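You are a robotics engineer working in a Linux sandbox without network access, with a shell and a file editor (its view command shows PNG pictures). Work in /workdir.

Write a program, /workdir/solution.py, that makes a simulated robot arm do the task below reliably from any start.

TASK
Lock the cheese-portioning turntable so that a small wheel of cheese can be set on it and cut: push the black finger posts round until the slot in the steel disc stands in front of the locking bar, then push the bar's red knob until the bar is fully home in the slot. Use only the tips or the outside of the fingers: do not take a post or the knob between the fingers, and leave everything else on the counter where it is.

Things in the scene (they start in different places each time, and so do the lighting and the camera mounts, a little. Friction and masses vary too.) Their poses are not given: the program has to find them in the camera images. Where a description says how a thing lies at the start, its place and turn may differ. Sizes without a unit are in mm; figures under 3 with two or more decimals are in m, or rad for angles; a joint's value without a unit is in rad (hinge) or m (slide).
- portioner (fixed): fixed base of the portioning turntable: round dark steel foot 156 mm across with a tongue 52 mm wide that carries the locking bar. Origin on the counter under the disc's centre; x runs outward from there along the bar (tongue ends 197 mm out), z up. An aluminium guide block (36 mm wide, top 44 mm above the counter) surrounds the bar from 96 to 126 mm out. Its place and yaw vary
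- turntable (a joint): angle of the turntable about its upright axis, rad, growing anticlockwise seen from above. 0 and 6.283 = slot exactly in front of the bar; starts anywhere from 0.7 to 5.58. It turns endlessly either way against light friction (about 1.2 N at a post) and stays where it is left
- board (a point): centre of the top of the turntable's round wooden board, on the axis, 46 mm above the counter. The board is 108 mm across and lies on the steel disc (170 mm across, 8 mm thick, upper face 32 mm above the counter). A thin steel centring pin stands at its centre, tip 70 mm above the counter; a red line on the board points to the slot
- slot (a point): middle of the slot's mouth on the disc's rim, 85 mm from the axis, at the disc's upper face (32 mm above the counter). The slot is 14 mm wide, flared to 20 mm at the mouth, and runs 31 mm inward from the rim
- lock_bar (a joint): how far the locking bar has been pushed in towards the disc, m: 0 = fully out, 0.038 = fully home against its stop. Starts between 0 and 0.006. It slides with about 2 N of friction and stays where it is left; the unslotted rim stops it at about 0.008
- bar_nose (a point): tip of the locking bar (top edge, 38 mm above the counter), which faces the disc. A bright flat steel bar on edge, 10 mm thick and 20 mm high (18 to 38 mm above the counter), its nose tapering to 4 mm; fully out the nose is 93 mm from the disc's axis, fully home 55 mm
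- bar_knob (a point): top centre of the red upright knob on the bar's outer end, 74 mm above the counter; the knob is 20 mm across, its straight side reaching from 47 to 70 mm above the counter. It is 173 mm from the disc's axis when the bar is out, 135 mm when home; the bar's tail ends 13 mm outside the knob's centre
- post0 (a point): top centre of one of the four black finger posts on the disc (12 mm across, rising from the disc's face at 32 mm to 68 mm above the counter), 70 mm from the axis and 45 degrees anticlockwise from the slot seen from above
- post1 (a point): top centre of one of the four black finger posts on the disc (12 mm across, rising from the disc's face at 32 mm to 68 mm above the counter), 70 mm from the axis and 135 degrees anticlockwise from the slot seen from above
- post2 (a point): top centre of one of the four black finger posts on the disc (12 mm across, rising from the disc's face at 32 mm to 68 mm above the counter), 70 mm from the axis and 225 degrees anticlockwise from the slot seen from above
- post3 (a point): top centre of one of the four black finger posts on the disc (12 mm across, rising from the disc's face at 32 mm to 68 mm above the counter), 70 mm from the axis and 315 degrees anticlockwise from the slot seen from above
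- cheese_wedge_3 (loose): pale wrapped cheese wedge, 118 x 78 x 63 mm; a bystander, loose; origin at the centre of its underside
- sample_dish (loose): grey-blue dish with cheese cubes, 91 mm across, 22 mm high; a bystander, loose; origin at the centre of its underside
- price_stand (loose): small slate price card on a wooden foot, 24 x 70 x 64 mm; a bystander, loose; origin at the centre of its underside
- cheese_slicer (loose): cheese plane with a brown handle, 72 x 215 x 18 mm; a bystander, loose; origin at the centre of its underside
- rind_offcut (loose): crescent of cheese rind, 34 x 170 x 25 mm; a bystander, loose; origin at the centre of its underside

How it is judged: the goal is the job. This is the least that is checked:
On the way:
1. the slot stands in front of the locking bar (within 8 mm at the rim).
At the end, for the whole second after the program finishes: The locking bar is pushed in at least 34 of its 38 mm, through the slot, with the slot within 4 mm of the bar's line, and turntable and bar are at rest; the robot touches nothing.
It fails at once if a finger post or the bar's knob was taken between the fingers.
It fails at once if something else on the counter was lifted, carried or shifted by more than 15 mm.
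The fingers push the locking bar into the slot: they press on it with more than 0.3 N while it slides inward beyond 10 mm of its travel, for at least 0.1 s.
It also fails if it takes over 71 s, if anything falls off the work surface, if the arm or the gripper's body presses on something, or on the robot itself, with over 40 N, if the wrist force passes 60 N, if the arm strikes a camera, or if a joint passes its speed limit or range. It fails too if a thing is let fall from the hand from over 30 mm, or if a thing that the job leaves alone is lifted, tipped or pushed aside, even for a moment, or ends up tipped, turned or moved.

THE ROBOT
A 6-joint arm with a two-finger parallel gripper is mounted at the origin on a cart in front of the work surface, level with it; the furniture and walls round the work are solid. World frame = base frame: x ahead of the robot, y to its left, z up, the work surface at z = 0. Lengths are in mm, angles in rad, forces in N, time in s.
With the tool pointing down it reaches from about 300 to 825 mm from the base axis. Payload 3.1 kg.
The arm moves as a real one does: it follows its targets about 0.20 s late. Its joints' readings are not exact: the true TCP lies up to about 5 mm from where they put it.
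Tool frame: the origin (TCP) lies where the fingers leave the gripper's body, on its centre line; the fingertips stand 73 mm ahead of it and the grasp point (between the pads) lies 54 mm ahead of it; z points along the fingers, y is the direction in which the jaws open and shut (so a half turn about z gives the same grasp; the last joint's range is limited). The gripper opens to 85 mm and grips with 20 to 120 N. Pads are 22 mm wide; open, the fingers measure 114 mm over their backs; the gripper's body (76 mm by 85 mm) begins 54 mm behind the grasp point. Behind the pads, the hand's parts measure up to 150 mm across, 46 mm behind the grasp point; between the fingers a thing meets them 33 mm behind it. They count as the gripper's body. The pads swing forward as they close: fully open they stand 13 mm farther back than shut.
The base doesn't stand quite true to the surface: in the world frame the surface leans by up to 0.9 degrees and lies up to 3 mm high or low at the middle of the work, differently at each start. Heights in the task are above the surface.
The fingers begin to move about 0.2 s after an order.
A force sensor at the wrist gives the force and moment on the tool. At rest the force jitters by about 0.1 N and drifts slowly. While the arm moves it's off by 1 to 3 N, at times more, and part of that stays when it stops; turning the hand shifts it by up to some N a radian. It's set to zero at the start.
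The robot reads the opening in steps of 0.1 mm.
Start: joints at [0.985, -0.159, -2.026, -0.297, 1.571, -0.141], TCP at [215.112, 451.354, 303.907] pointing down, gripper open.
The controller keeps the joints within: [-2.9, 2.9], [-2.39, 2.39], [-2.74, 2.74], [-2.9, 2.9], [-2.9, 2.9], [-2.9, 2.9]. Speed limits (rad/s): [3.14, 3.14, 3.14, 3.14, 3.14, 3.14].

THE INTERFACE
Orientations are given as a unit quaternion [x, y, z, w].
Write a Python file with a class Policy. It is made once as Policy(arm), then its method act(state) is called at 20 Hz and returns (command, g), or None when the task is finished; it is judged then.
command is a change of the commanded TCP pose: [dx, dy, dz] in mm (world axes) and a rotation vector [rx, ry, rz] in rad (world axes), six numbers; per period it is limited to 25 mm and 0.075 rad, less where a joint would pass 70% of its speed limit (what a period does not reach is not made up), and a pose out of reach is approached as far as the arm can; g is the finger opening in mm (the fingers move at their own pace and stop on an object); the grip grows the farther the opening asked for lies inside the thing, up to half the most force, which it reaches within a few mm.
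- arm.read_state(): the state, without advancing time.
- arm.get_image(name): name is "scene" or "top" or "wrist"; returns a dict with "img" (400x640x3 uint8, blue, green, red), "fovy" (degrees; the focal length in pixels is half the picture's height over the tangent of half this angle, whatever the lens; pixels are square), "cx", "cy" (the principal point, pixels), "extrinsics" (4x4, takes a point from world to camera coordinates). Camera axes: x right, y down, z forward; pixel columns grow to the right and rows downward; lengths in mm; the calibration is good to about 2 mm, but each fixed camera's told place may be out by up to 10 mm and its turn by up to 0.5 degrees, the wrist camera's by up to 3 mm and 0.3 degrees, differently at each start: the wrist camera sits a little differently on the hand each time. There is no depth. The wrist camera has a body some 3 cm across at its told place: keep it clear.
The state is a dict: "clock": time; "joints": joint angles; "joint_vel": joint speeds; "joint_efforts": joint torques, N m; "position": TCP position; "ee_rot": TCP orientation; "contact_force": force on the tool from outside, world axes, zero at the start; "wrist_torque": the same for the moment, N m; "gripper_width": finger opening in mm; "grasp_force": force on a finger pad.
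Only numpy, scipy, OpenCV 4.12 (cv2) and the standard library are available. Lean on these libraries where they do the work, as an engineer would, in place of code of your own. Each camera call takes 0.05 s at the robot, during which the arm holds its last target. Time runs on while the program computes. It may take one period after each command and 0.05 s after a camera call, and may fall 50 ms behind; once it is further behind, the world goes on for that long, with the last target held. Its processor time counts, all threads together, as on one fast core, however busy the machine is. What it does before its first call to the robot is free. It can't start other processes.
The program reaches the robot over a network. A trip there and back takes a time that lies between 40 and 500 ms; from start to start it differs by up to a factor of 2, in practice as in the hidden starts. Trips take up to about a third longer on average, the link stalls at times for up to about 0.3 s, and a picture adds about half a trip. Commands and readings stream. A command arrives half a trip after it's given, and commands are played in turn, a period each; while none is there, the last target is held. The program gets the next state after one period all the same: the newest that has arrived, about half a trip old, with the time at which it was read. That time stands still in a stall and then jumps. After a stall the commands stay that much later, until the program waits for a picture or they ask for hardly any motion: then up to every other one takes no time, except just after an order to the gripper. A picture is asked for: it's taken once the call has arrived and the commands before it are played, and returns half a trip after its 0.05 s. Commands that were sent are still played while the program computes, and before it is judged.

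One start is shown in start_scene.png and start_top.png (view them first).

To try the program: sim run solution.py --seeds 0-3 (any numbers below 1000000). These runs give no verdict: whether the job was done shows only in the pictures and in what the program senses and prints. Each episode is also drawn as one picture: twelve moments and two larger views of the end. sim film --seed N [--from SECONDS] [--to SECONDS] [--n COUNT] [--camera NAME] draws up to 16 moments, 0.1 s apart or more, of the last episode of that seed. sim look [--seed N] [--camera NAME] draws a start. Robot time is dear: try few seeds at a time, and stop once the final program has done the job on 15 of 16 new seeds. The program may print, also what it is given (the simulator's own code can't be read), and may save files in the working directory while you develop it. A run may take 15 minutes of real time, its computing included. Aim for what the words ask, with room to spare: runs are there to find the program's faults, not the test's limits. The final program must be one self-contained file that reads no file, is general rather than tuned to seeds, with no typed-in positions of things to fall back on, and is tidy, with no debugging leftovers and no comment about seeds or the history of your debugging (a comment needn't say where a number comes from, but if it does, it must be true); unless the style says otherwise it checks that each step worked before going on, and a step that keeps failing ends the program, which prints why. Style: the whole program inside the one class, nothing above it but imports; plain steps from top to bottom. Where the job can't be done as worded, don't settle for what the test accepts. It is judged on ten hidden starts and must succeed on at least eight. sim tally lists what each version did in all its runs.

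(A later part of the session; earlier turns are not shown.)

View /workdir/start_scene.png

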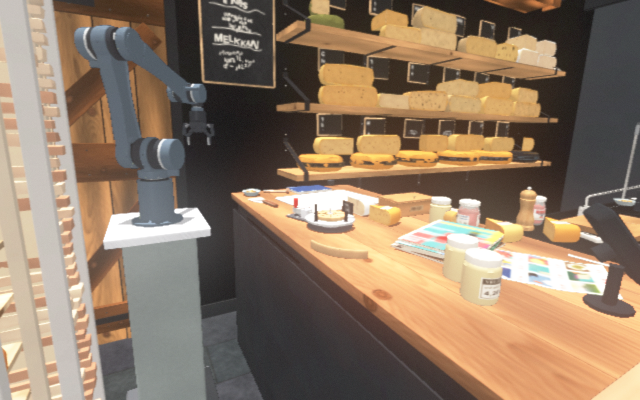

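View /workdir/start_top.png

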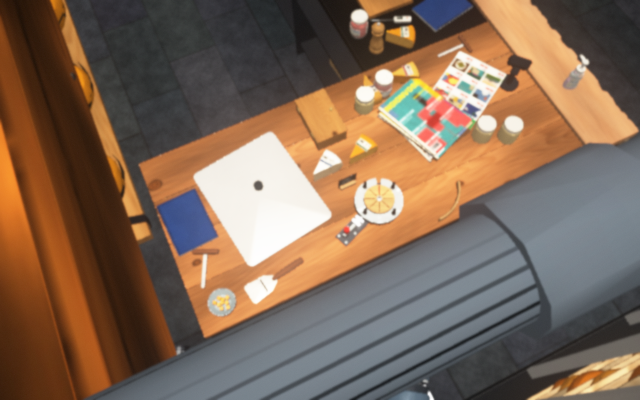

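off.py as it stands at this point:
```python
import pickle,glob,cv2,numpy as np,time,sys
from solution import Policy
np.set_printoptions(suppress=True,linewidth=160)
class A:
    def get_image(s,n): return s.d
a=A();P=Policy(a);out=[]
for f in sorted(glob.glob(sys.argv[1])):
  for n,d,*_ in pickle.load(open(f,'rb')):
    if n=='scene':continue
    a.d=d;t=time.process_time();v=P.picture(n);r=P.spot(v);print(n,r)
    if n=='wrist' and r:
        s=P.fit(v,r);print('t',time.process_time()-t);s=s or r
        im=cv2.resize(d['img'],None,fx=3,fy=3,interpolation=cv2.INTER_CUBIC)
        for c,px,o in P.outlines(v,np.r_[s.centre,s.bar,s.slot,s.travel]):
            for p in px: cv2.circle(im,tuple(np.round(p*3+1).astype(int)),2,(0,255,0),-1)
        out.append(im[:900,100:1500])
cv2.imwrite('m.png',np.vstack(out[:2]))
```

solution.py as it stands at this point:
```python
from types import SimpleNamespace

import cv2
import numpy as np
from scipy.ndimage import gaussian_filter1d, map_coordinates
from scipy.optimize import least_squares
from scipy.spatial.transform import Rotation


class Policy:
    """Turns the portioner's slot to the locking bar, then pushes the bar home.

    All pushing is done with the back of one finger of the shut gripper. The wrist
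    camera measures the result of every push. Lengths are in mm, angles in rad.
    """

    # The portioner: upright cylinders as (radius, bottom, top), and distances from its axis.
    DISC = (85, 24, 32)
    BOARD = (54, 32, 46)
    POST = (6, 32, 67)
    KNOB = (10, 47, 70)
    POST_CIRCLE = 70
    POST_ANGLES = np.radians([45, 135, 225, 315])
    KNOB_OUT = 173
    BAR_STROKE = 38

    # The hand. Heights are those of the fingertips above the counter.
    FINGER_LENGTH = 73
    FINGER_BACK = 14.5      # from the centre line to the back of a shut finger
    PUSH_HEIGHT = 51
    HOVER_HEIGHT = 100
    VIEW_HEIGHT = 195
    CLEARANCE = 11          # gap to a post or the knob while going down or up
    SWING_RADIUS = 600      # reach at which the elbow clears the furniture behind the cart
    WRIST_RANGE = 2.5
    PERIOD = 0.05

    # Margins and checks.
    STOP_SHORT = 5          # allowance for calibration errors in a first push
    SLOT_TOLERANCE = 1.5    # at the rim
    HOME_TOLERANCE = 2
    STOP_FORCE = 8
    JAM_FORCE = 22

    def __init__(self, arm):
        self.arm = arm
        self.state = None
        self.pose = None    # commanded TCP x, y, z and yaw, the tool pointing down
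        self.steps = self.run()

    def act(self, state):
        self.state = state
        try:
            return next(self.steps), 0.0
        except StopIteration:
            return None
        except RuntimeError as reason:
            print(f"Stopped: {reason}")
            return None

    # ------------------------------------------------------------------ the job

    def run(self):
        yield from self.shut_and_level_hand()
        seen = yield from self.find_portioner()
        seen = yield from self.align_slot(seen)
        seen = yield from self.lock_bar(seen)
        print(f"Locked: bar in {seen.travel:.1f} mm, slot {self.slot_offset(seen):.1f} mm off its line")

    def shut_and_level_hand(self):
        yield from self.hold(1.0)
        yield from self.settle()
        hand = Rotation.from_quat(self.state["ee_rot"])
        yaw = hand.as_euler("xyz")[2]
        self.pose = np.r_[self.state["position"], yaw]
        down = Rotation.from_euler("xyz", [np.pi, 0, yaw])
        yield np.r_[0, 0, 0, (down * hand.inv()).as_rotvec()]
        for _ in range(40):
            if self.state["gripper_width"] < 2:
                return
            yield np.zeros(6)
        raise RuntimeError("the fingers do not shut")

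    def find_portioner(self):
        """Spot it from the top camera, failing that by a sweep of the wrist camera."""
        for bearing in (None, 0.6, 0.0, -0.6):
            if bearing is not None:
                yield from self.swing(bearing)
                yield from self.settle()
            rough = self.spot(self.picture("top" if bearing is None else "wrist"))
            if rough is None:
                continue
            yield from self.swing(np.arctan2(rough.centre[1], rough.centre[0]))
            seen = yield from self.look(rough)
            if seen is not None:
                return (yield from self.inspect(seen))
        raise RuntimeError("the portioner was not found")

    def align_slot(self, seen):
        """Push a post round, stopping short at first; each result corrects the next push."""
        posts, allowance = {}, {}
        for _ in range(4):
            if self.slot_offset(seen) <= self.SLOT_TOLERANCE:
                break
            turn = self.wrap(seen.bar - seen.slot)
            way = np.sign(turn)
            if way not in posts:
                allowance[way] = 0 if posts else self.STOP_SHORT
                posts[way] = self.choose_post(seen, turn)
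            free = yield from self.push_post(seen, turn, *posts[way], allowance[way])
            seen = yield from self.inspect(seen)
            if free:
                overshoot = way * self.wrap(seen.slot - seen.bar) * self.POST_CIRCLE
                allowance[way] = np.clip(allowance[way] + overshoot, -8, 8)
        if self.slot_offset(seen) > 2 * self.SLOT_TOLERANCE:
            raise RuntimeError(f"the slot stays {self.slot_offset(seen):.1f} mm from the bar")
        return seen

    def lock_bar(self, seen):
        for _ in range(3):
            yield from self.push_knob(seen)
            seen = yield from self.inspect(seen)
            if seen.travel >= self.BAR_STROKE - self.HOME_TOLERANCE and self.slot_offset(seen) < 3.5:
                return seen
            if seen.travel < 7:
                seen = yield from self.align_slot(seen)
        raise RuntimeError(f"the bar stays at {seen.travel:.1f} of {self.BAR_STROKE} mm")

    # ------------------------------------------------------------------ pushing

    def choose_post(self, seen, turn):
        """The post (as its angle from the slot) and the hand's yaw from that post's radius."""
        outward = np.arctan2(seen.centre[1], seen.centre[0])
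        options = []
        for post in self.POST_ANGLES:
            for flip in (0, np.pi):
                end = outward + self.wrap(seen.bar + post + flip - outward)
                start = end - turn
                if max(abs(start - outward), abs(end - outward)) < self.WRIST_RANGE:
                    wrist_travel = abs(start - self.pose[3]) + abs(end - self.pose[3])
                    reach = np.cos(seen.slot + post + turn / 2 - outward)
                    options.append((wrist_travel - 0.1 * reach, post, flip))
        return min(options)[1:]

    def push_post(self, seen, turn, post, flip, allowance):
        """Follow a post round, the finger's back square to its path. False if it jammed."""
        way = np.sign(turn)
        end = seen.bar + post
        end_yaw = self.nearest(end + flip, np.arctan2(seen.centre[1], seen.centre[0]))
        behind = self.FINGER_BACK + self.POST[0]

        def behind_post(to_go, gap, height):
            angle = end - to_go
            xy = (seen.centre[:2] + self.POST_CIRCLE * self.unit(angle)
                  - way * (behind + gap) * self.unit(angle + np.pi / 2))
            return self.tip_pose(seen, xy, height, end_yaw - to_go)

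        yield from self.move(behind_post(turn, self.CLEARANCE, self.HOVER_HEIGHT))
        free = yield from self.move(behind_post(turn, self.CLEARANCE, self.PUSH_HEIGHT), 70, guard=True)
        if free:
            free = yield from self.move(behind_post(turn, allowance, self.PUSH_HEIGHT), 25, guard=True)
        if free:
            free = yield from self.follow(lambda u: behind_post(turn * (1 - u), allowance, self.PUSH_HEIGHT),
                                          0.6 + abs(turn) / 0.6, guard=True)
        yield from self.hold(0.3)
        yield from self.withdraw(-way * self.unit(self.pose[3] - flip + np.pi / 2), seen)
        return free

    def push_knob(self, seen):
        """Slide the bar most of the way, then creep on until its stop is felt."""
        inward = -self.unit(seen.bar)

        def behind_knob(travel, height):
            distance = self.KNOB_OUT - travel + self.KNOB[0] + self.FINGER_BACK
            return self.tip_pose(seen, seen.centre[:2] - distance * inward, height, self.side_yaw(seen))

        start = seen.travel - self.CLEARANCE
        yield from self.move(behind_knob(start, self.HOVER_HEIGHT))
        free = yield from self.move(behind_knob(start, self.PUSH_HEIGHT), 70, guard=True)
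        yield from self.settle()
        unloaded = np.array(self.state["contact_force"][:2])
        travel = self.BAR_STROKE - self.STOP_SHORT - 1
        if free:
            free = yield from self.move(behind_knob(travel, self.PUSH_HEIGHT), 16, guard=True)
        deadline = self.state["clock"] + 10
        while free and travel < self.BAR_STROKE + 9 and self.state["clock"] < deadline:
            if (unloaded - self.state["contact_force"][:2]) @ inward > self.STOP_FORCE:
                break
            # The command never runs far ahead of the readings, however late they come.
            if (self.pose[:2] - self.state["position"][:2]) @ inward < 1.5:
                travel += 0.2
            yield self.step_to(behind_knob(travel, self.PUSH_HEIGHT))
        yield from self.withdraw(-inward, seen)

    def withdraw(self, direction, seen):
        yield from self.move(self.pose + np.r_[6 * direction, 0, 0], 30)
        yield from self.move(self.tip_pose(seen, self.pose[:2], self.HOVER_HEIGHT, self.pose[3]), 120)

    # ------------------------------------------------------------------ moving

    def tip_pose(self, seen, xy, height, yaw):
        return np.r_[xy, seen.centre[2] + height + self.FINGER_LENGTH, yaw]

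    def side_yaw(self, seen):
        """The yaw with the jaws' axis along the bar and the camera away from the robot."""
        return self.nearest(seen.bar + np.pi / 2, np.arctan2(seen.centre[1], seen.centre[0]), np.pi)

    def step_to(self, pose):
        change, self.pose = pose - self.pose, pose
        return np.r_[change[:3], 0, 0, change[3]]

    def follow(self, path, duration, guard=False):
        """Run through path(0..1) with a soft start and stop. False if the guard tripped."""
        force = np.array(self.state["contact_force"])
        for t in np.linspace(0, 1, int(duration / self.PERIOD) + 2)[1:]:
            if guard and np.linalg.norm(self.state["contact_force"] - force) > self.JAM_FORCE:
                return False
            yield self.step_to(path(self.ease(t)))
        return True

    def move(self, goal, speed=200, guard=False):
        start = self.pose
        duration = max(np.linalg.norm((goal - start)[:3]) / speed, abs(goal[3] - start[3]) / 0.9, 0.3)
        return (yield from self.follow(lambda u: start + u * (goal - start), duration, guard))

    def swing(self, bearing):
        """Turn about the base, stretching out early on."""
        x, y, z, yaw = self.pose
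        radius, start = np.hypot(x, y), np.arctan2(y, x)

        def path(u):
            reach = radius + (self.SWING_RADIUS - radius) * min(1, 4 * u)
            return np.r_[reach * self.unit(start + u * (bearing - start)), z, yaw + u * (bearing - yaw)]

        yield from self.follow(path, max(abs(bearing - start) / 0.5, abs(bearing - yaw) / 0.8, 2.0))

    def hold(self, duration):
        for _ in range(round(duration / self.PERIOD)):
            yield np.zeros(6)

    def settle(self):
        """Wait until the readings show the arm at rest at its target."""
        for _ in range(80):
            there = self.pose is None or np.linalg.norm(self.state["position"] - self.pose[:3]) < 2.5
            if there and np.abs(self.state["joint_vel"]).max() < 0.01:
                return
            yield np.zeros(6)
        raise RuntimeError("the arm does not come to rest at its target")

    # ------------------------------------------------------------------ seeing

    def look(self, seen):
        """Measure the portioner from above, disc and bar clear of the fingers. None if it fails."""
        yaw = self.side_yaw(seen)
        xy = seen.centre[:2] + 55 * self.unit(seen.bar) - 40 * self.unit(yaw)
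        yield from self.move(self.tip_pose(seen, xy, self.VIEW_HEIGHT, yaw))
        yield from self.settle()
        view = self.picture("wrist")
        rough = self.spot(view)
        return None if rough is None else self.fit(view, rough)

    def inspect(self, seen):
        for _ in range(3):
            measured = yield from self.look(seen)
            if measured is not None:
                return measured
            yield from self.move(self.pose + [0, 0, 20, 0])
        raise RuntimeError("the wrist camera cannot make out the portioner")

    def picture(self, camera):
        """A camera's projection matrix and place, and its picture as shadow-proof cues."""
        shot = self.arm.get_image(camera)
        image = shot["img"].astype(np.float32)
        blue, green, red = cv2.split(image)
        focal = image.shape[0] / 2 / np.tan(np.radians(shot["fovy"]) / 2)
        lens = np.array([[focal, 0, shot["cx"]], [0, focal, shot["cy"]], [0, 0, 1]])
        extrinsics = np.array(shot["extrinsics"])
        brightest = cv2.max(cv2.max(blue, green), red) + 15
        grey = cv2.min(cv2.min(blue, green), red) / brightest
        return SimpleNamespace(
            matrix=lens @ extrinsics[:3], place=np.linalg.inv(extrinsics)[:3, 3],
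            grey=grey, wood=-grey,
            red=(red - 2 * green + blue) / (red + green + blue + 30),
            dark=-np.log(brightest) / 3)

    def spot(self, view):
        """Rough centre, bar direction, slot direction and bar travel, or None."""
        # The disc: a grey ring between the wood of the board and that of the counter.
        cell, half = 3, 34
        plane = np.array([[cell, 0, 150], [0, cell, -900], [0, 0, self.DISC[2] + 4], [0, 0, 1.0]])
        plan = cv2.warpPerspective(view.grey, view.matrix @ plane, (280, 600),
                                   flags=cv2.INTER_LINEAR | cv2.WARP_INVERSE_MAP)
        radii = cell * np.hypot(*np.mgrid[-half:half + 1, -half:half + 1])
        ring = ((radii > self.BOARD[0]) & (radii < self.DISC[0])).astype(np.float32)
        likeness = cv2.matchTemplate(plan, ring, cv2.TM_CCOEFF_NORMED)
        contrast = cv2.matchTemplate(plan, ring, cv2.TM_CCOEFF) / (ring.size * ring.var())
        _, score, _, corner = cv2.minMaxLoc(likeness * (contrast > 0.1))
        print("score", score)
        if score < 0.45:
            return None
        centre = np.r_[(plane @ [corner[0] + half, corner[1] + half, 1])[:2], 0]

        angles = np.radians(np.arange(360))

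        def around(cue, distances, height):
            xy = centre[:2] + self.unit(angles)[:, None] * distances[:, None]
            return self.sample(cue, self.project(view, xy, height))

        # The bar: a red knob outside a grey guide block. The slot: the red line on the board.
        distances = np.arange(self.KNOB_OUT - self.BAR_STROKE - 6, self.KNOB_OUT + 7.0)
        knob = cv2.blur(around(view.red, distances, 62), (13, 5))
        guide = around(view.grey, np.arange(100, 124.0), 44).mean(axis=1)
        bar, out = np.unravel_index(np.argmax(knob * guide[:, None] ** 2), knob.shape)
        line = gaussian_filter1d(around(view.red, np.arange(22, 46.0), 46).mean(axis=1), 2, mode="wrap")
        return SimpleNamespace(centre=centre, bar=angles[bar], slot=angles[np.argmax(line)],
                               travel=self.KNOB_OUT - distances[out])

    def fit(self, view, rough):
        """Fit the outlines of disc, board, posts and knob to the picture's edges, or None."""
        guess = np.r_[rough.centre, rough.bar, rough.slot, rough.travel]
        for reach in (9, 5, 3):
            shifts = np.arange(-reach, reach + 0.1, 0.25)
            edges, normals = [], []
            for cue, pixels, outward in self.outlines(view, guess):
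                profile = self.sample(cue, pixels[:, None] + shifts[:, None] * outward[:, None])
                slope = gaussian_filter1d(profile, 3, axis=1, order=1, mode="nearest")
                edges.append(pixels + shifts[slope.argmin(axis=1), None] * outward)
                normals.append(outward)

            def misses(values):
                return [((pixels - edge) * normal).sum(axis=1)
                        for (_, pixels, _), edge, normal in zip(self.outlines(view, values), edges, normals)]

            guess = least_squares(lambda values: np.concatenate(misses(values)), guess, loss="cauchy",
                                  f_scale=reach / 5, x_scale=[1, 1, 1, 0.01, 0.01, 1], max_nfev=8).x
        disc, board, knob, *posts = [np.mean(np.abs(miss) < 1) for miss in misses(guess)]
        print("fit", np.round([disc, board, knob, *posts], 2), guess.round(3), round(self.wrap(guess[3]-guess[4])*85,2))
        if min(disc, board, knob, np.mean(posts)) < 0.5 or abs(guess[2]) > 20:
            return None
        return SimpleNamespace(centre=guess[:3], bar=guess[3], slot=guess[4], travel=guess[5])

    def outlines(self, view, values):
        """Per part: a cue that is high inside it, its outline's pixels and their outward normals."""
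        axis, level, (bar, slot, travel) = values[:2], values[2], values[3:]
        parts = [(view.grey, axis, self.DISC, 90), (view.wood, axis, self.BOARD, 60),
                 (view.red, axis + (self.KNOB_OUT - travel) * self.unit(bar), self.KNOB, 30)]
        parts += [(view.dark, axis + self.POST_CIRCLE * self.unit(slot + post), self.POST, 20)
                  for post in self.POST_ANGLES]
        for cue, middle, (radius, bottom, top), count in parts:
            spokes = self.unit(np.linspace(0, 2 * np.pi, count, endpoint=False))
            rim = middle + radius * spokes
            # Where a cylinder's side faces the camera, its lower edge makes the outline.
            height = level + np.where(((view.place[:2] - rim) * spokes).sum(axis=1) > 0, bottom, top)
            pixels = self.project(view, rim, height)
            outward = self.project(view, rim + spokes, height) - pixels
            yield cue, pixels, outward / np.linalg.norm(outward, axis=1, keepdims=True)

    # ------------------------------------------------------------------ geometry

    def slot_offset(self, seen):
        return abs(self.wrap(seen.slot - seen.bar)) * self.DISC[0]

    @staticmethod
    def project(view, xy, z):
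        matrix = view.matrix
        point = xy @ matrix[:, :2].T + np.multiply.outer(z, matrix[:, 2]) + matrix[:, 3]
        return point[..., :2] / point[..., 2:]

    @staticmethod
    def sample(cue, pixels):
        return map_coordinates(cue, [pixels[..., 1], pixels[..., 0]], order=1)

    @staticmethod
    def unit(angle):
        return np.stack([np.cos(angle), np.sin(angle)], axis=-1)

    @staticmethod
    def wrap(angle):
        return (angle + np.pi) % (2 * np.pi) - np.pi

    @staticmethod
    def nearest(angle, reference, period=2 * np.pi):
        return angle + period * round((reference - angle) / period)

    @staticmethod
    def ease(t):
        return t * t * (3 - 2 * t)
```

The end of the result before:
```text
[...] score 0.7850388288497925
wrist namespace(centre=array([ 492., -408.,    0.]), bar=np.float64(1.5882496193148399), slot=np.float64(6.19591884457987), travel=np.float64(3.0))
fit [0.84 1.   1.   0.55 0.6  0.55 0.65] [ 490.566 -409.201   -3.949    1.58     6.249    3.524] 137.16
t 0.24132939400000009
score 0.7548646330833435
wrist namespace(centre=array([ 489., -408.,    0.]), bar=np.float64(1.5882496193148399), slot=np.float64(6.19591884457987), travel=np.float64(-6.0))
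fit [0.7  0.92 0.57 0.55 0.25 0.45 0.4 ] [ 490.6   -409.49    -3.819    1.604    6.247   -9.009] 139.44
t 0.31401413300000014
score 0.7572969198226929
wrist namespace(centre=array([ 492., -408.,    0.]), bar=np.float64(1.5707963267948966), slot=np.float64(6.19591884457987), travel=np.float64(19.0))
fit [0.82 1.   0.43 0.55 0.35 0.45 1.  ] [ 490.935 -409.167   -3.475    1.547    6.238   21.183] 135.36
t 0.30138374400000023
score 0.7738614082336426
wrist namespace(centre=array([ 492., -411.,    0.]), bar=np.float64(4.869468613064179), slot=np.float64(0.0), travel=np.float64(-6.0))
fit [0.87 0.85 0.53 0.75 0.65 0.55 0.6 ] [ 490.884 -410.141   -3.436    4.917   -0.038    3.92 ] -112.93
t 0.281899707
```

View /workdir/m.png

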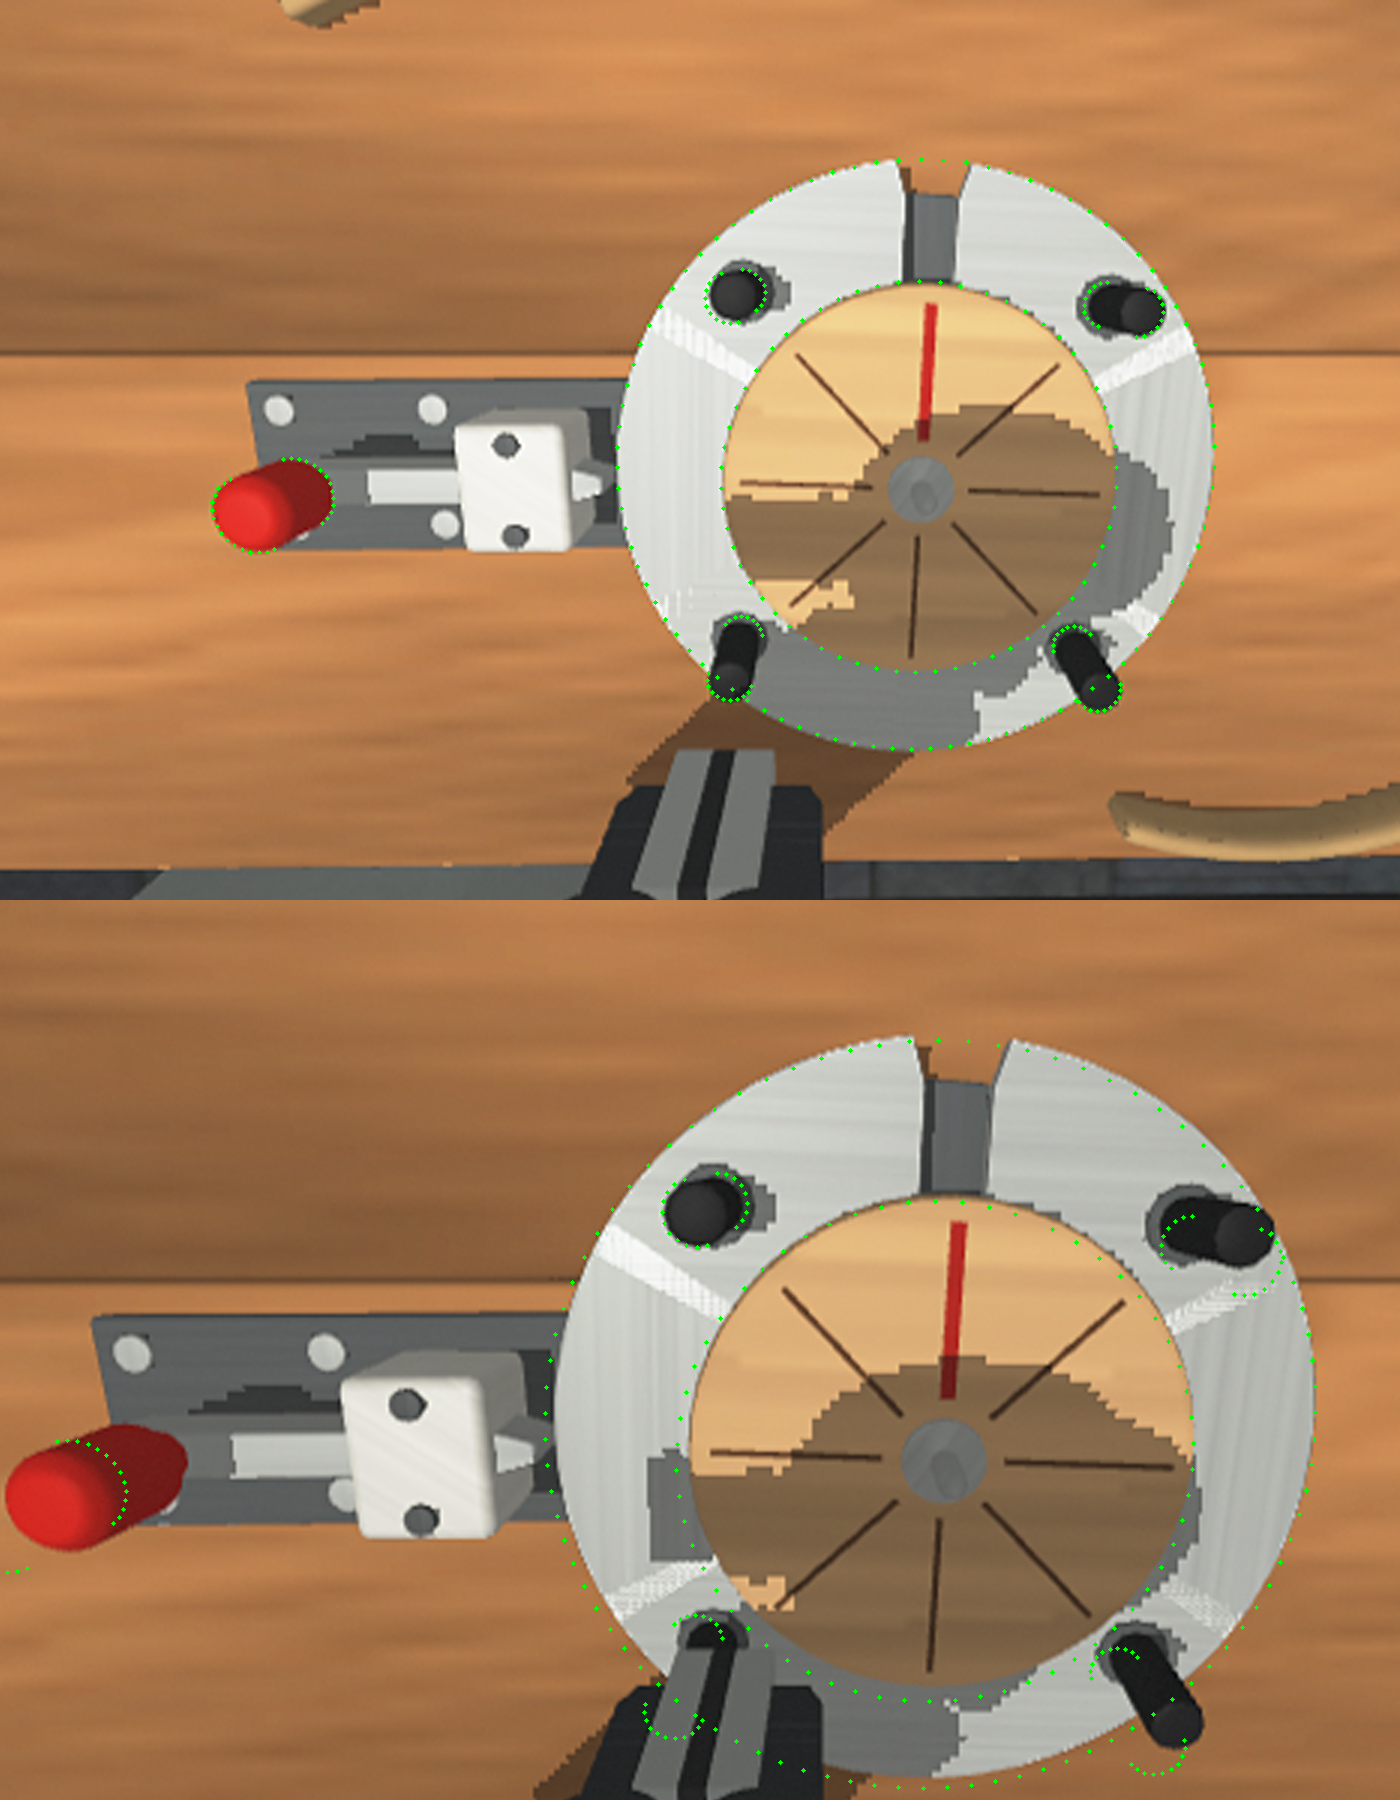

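```bash
cd /workdir; python3 - <<'E'
s=open('solution.py').read()
s=s.replace("""        knob = cv2.blur(around(view.red, distances, 62), (13, 5))
""","""        knob = np.minimum(around(view.red, distances, self.KNOB[1]), around(view.red, distances, self.KNOB[2]))
        knob = gaussian_filter(knob, (1.5, 4), mode=("wrap", "constant"))
""").replace("import gaussian_filter1d,","import gaussian_filter, gaussian_filter1d,")
s=s.replace("self.BAR_STROKE - 6, self.KNOB_OUT + 7.0","self.BAR_STROKE - 15, self.KNOB_OUT + 16.0")
s=s.replace("dark=-np.log(brightest) / 3","dark=-np.log(brightest + 40)").replace("POST = (6, 32, 67)","POST = (6, 34, 66)")
s=s.replace("edges, normals = [], []","edges, normals, sharp = [], [], []").replace("""                normals.append(outward)
""","""                normals.append(outward)
                sharp.append(slope.min(axis=1) < -0.008)
""").replace("[np.mean(np.abs(miss) < 1) for miss in misses(guess)]","[np.mean(real & (np.abs(miss) < 1.2))\n                                     for miss, real in zip(misses(guess), sharp)]").replace("(9, 5, 3)","(10, 6, 3)")
open('solution.py','w').write(s)
E
python3 off.py 'data/p_*'
cat > mkdev.py <<'E'
s=open('solution.py').read()
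s=s.replace("class Policy:","class Base:")+'''

import pickle
class Policy(Base):
    def __init__(s,arm):
        super().__init__(arm); s.pics=[]; s.trace=[]; get=arm.get_image
        def gi(n):
            d=get(n); s.pics.append((n,d)); return d
        s.arm=SimpleNamespace(get_image=gi)
    def fit(s,v,r):
        o=super().fit(v,r)
        print('t=%.1f'%s.state['clock'], None if o is None else (o.centre.round(1),'bar %.3f off %.2f travel %.2f'%(o.bar,s.wrap(o.bar-o.slot)*85,o.travel)), s.state['joints'].round(2))
        return o
    def act(s,st):
        o=super().act(st)
        g=s.steps; names=[]
        while g is not None and hasattr(g,'gi_code'): names.append(g.gi_code.co_name); g=g.gi_yieldfrom
        s.trace.append((st,None if s.pose is None else s.pose.copy(),'/'.join(names)))
        if o is None:
            k='%d_%d'%tuple(s.trace[0][0]['position'][:2]*100); print('key',k)
            pickle.dump(s.pics,open('data/i_%s.pkl'%k,'wb')); pickle.dump(s.trace,open('data/t_%s.pkl'%k,'wb'))
        return o
'''
open('dev.py','w').write(s)
E
python3 mkdev.py; sim run dev.py --seeds 0
```

```text
score 0.8218271732330322
top namespace(centre=array([ 492., -414.,    0.]), bar=np.float64(1.53588974175501), slot=np.float64(6.230825429619756), travel=np.float64(6.0))
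score 0.7850388288497925
wrist namespace(centre=array([ 492., -408.,    0.]), bar=np.float64(1.5882496193148399), slot=np.float64(6.19591884457987), travel=np.float64(6.0))
fit [0.87 1.   1.   0.75 0.85 0.85 1.  ] [ 490.528 -409.23    -3.588    1.579    6.249    3.721] 137.16
t 0.18507290799999998
score 0.7548646330833435
wrist namespace(centre=array([ 489., -408.,    0.]), bar=np.float64(1.5707963267948966), slot=np.float64(6.19591884457987), travel=np.float64(7.0))
fit [0.82 0.92 0.87 0.75 0.25 0.75 0.9 ] [ 490.493 -409.429   -3.113    1.58     6.244    3.12 ] 137.69
t 0.22846693900000004
score 0.7572969198226929
wrist namespace(centre=array([ 492., -408.,    0.]), bar=np.float64(1.3962634015954636), slot=np.float64(6.19591884457987), travel=np.float64(-5.0))
fit [0.86 0.98 0.   0.9  0.65 0.8  0.95] [ 490.908 -409.165   -3.195    1.416    6.242   -8.653] 123.86
t 0.21912796199999995
score 0.7738614082336426
wrist namespace(centre=array([ 492., -411.,    0.]), bar=np.float64(0.5759586531581288), slot=np.float64(0.0), travel=np.float64(44.0))
fit [0.73 0.85 0.   1.   1.   0.85 0.95] [ 490.862 -410.254   -2.801    0.535   -0.038   39.342] 48.68
t 0.21897858600000042
seed 0: ran (11.07 s)
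  peaks (forces smoothed over 0.04 s; joint_speed as a share of its limit): {'wrist_N': 1.27, 'joint_speed': 0.36}
  printed:
    score 0.8219239115715027
    Stopped: the arm does not come to rest at its target
    key 21262_44936
seed 0 drawn, picture: /workdir/pics/film_6_0.png
1 run
```

```bash
cd /workdir; cat > tr.py <<'E'
import pickle,sys,numpy as np
np.set_printoptions(suppress=True,precision=2,linewidth=200)
T=pickle.load(open('data/t_%s.pkl'%sys.argv[1],'rb'));a,b,k=map(float,sys.argv[2:5])
for st,p,n in T[::int(k)]:
    if a<=st['clock']<=b: print('%.2f'%st['clock'],p,None if p is None else st['position']-p[:3],'%.3f'%abs(st['joint_vel']).max(),st['contact_force'],st['gripper_width'].__round__(1),n[4:])
E
python3 tr.py 21262_44936 0 12 4
```

```text
0.00 None None 0.001 [0. 0. 0.] 85.4 shut_and_level_hand/hold
0.15 None None 0.000 [ 0.08  0.01 -0.02] 85.4 shut_and_level_hand/hold
0.35 None None 0.001 [ 0.04  0.03 -0.01] 73.2 shut_and_level_hand/hold
0.56 None None 0.001 [-0.11 -0.08 -0.03] 42.6 shut_and_level_hand/hold
0.72 None None 0.001 [-0.01 -0.08 -0.02] 17.6 shut_and_level_hand/hold
0.95 [212.62 449.36 298.73   1.13] [0. 0. 0.] 0.000 [ 0.02 -0.19 -0.01] 0.0 shut_and_level_hand
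1.37 [221.08 449.14 298.73   1.11] [-6.7   1.72  4.1 ] 0.058 [-0.15  0.31 -0.14] 0.0 find_portioner/swing/follow
1.57 [245.4  447.66 298.73   1.07] [-30.     3.62   5.16] 0.020 [-0.32  0.1   0.02] 0.0 find_portioner/swing/follow
1.77 [284.16 442.73 298.73   1.  ] [-56.22   7.43   3.49] 0.196 [-0.74  0.74 -0.21] 0.0 find_portioner/swing/follow
1.97 [335.69 431.27 298.73   0.91] [-78.89  17.16   4.67] 0.301 [ 0.73 -0.54 -0.07] 0.0 find_portioner/swing/follow
2.17 [397.71 409.79 298.73   0.8 ] [-98.89  32.4    4.7 ] 0.398 [ 0.11 -0.01 -0.31] 0.0 find_portioner/swing/follow
2.37 [466.96 375.01 298.73   0.68] [-114.39   53.71    4.68] 0.488 [ 0.71 -0.02 -0.22] 0.0 find_portioner/swing/follow
2.58 [514.12 309.32 298.73   0.54] [-94.74  94.33   5.4 ] 0.569 [ 1.39 -0.53  0.44] 0.0 find_portioner/swing/follow
2.77 [552.91 233.01 298.73   0.4 ] [-71.8  125.4    5.52] 0.650 [ 4.19 -0.04 -1.39] 0.0 find_portioner/swing/follow
2.98 [581.09 149.44 298.73   0.25] [-52.78 142.02   5.54] 0.700 [ 4.27 -1.81  0.36] 0.0 find_portioner/swing/follow
3.17 [596.78  62.12 298.73   0.1 ] [-31.94 151.21   5.6 ] 0.726 [ 4.16 -2.63 -0.73] 0.0 find_portioner/swing/follow
3.38 [599.48 -25.   298.73  -0.04] [ -9.55 153.6    5.58] 0.736 [ 4.36 -4.02 -0.39] 0.0 find_portioner/swing/follow
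3.58 [ 590.2  -108.01  298.73   -0.18] [ 12.18 149.1    5.59] 0.727 [ 5.88 -4.89  0.02] 0.0 find_portioner/swing/follow
3.77 [ 571.25 -183.49  298.73   -0.31] [ 30.83 138.25   5.6 ] 0.701 [ 5.91 -5.84  0.78] 0.0 find_portioner/swing/follow
3.97 [ 545.98 -248.82  298.73   -0.43] [ 45.07 125.47   5.59] 0.660 [ 5.4  -6.27 -0.27] 0.0 find_portioner/swing/follow
4.17 [ 518.3  -302.26  298.73   -0.53] [ 51.48 102.52   5.6 ] 0.597 [ 5.66 -8.34  0.44] 0.0 find_portioner/swing/follow
4.38 [ 492.35 -342.92  298.73   -0.61] [51.46 80.6   5.6 ] 0.525 [ 4.48 -6.84  0.17] 0.0 find_portioner/swing/follow
4.58 [ 472.   -370.43  298.73   -0.67] [43.78 56.56  5.61] 0.449 [ 5.29 -8.25 -0.31] 0.0 find_portioner/swing/follow
4.78 [ 460.61 -384.5   298.73   -0.7 ] [27.62 29.36  5.6 ] 0.310 [  4.3  -10.24   0.41] 0.0 find_portioner/swing/follow
4.97 [ 458.84 -384.92  297.23   -0.67] [11.78  8.13  6.76] 0.153 [ 4.83 -9.67  0.09] 0.0 find_portioner/look/move/follow
5.17 [ 457.28 -376.22  287.91   -0.47] [ 5.93 -7.21 16.  ] 0.121 [ 4.62 -9.93  0.17] 0.0 find_portioner/look/move/follow
5.38 [ 455.28 -365.07  275.97   -0.21] [  4.66 -15.24  22.43] 0.766 [ 5.03 -8.63  0.29] 0.0 find_portioner/look/move/follow
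5.58 [ 454.01 -358.    268.39   -0.04] [  2.91 -14.84  20.23] 1.121 [ 4.98 -7.43  0.82] 0.0 find_portioner/look/move/follow
5.78 [ 453.94 -357.64  268.     -0.03] [ 1.14 -5.59 10.14] 0.840 [ 5.5  -6.47  0.22] 0.0 find_portioner/look/settle
5.97 [ 453.94 -357.64  268.     -0.03] [1.11 0.   5.28] 0.226 [ 5.44 -5.35  0.31] 0.0 find_portioner/look/settle
6.17 [ 453.94 -357.64  268.     -0.03] [2.18 1.77 5.06] 0.038 [ 5.19 -5.04  0.34] 0.0 find_portioner/look/settle
6.38 [ 453.94 -357.64  268.     -0.03] [2.39 2.   5.1 ] 0.007 [ 5.38 -4.99  0.05] 0.0 find_portioner/look/settle
6.58 [ 453.94 -357.64  268.     -0.03] [2.46 2.02 5.15] 0.003 [ 5.23 -5.06  0.13] 0.0 find_portioner/look/settle
6.78 [ 453.94 -357.64  268.     -0.03] [2.47 2.01 5.16] 0.001 [ 5.27 -5.06  0.19] 0.0 find_portioner/look/settle
6.97 [ 453.94 -357.64  268.     -0.03] [2.49 2.01 5.18] 0.000 [ 5.17 -5.03  0.16] 0.0 find_portioner/look/settle
7.17 [ 453.94 -357.64  268.     -0.03] [2.49 2.01 5.18] 0.001 [ 5.25 -4.96  0.19] 0.0 find_portioner/look/settle
7.38 [ 453.94 -357.64  268.     -0.03] [2.49 2.01 5.17] 0.001 [ 5.38 -4.99  0.14] 0.0 find_portioner/look/settle
7.58 [ 453.94 -357.64  268.     -0.03] [2.5  2.01 5.19] 0.001 [ 5.26 -4.97  0.18] 0.0 find_portioner/look/settle
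7.77 [ 453.94 -357.64  268.     -0.03] [2.49 2.01 5.18] 0.001 [ 5.29 -5.02  0.17] 0.0 find_portioner/look/settle
7.97 [ 453.94 -357.64  268.     -0.03] [2.5  2.01 5.18] 0.001 [ 5.22 -5.02  0.14] 0.0 find_portioner/look/settle
8.18 [ 453.94 -357.64  268.     -0.03] [2.5  2.01 5.19] 0.001 [ 5.32 -4.95  0.18] 0.0 find_portioner/look/settle
8.38 [ 453.94 -357.64  268.     -0.03] [2.49 2.01 5.17] 0.001 [ 5.32 -4.98  0.03] 0.0 find_portioner/look/settle
8.57 [ 453.94 -357.64  268.     -0.03] [2.49 2.01 5.18] 0.001 [ 5.28 -5.05  0.16] 0.0 find_portioner/look/settle
8.77 [ 453.94 -357.64  268.     -0.03] [2.49 2.01 5.18] 0.001 [ 5.27 -5.    0.13] 0.0 find_portioner/look/settle
8.97 [ 453.94 -357.64  268.     -0.03] [2.49 2.01 5.18] 0.000 [ 5.31 -5.1   0.16] 0.0 find_portioner/look/settle
9.18 [ 453.94 -357.64  268.     -0.03] [2.5  2.01 5.18] 0.001 [ 5.24 -5.03  0.24] 0.0 find_portioner/look/settle
9.38 [ 453.94 -357.64  268.     -0.03] [2.5  2.01 5.18] 0.001 [ 5.32 -4.98  0.21] 0.0 find_portioner/look/settle
9.56 [ 453.94 -357.64  268.     -0.03] [2.49 2.01 5.17] 0.001 [ 5.33 -4.93  0.21] 0.0 find_portioner/look/settle
```

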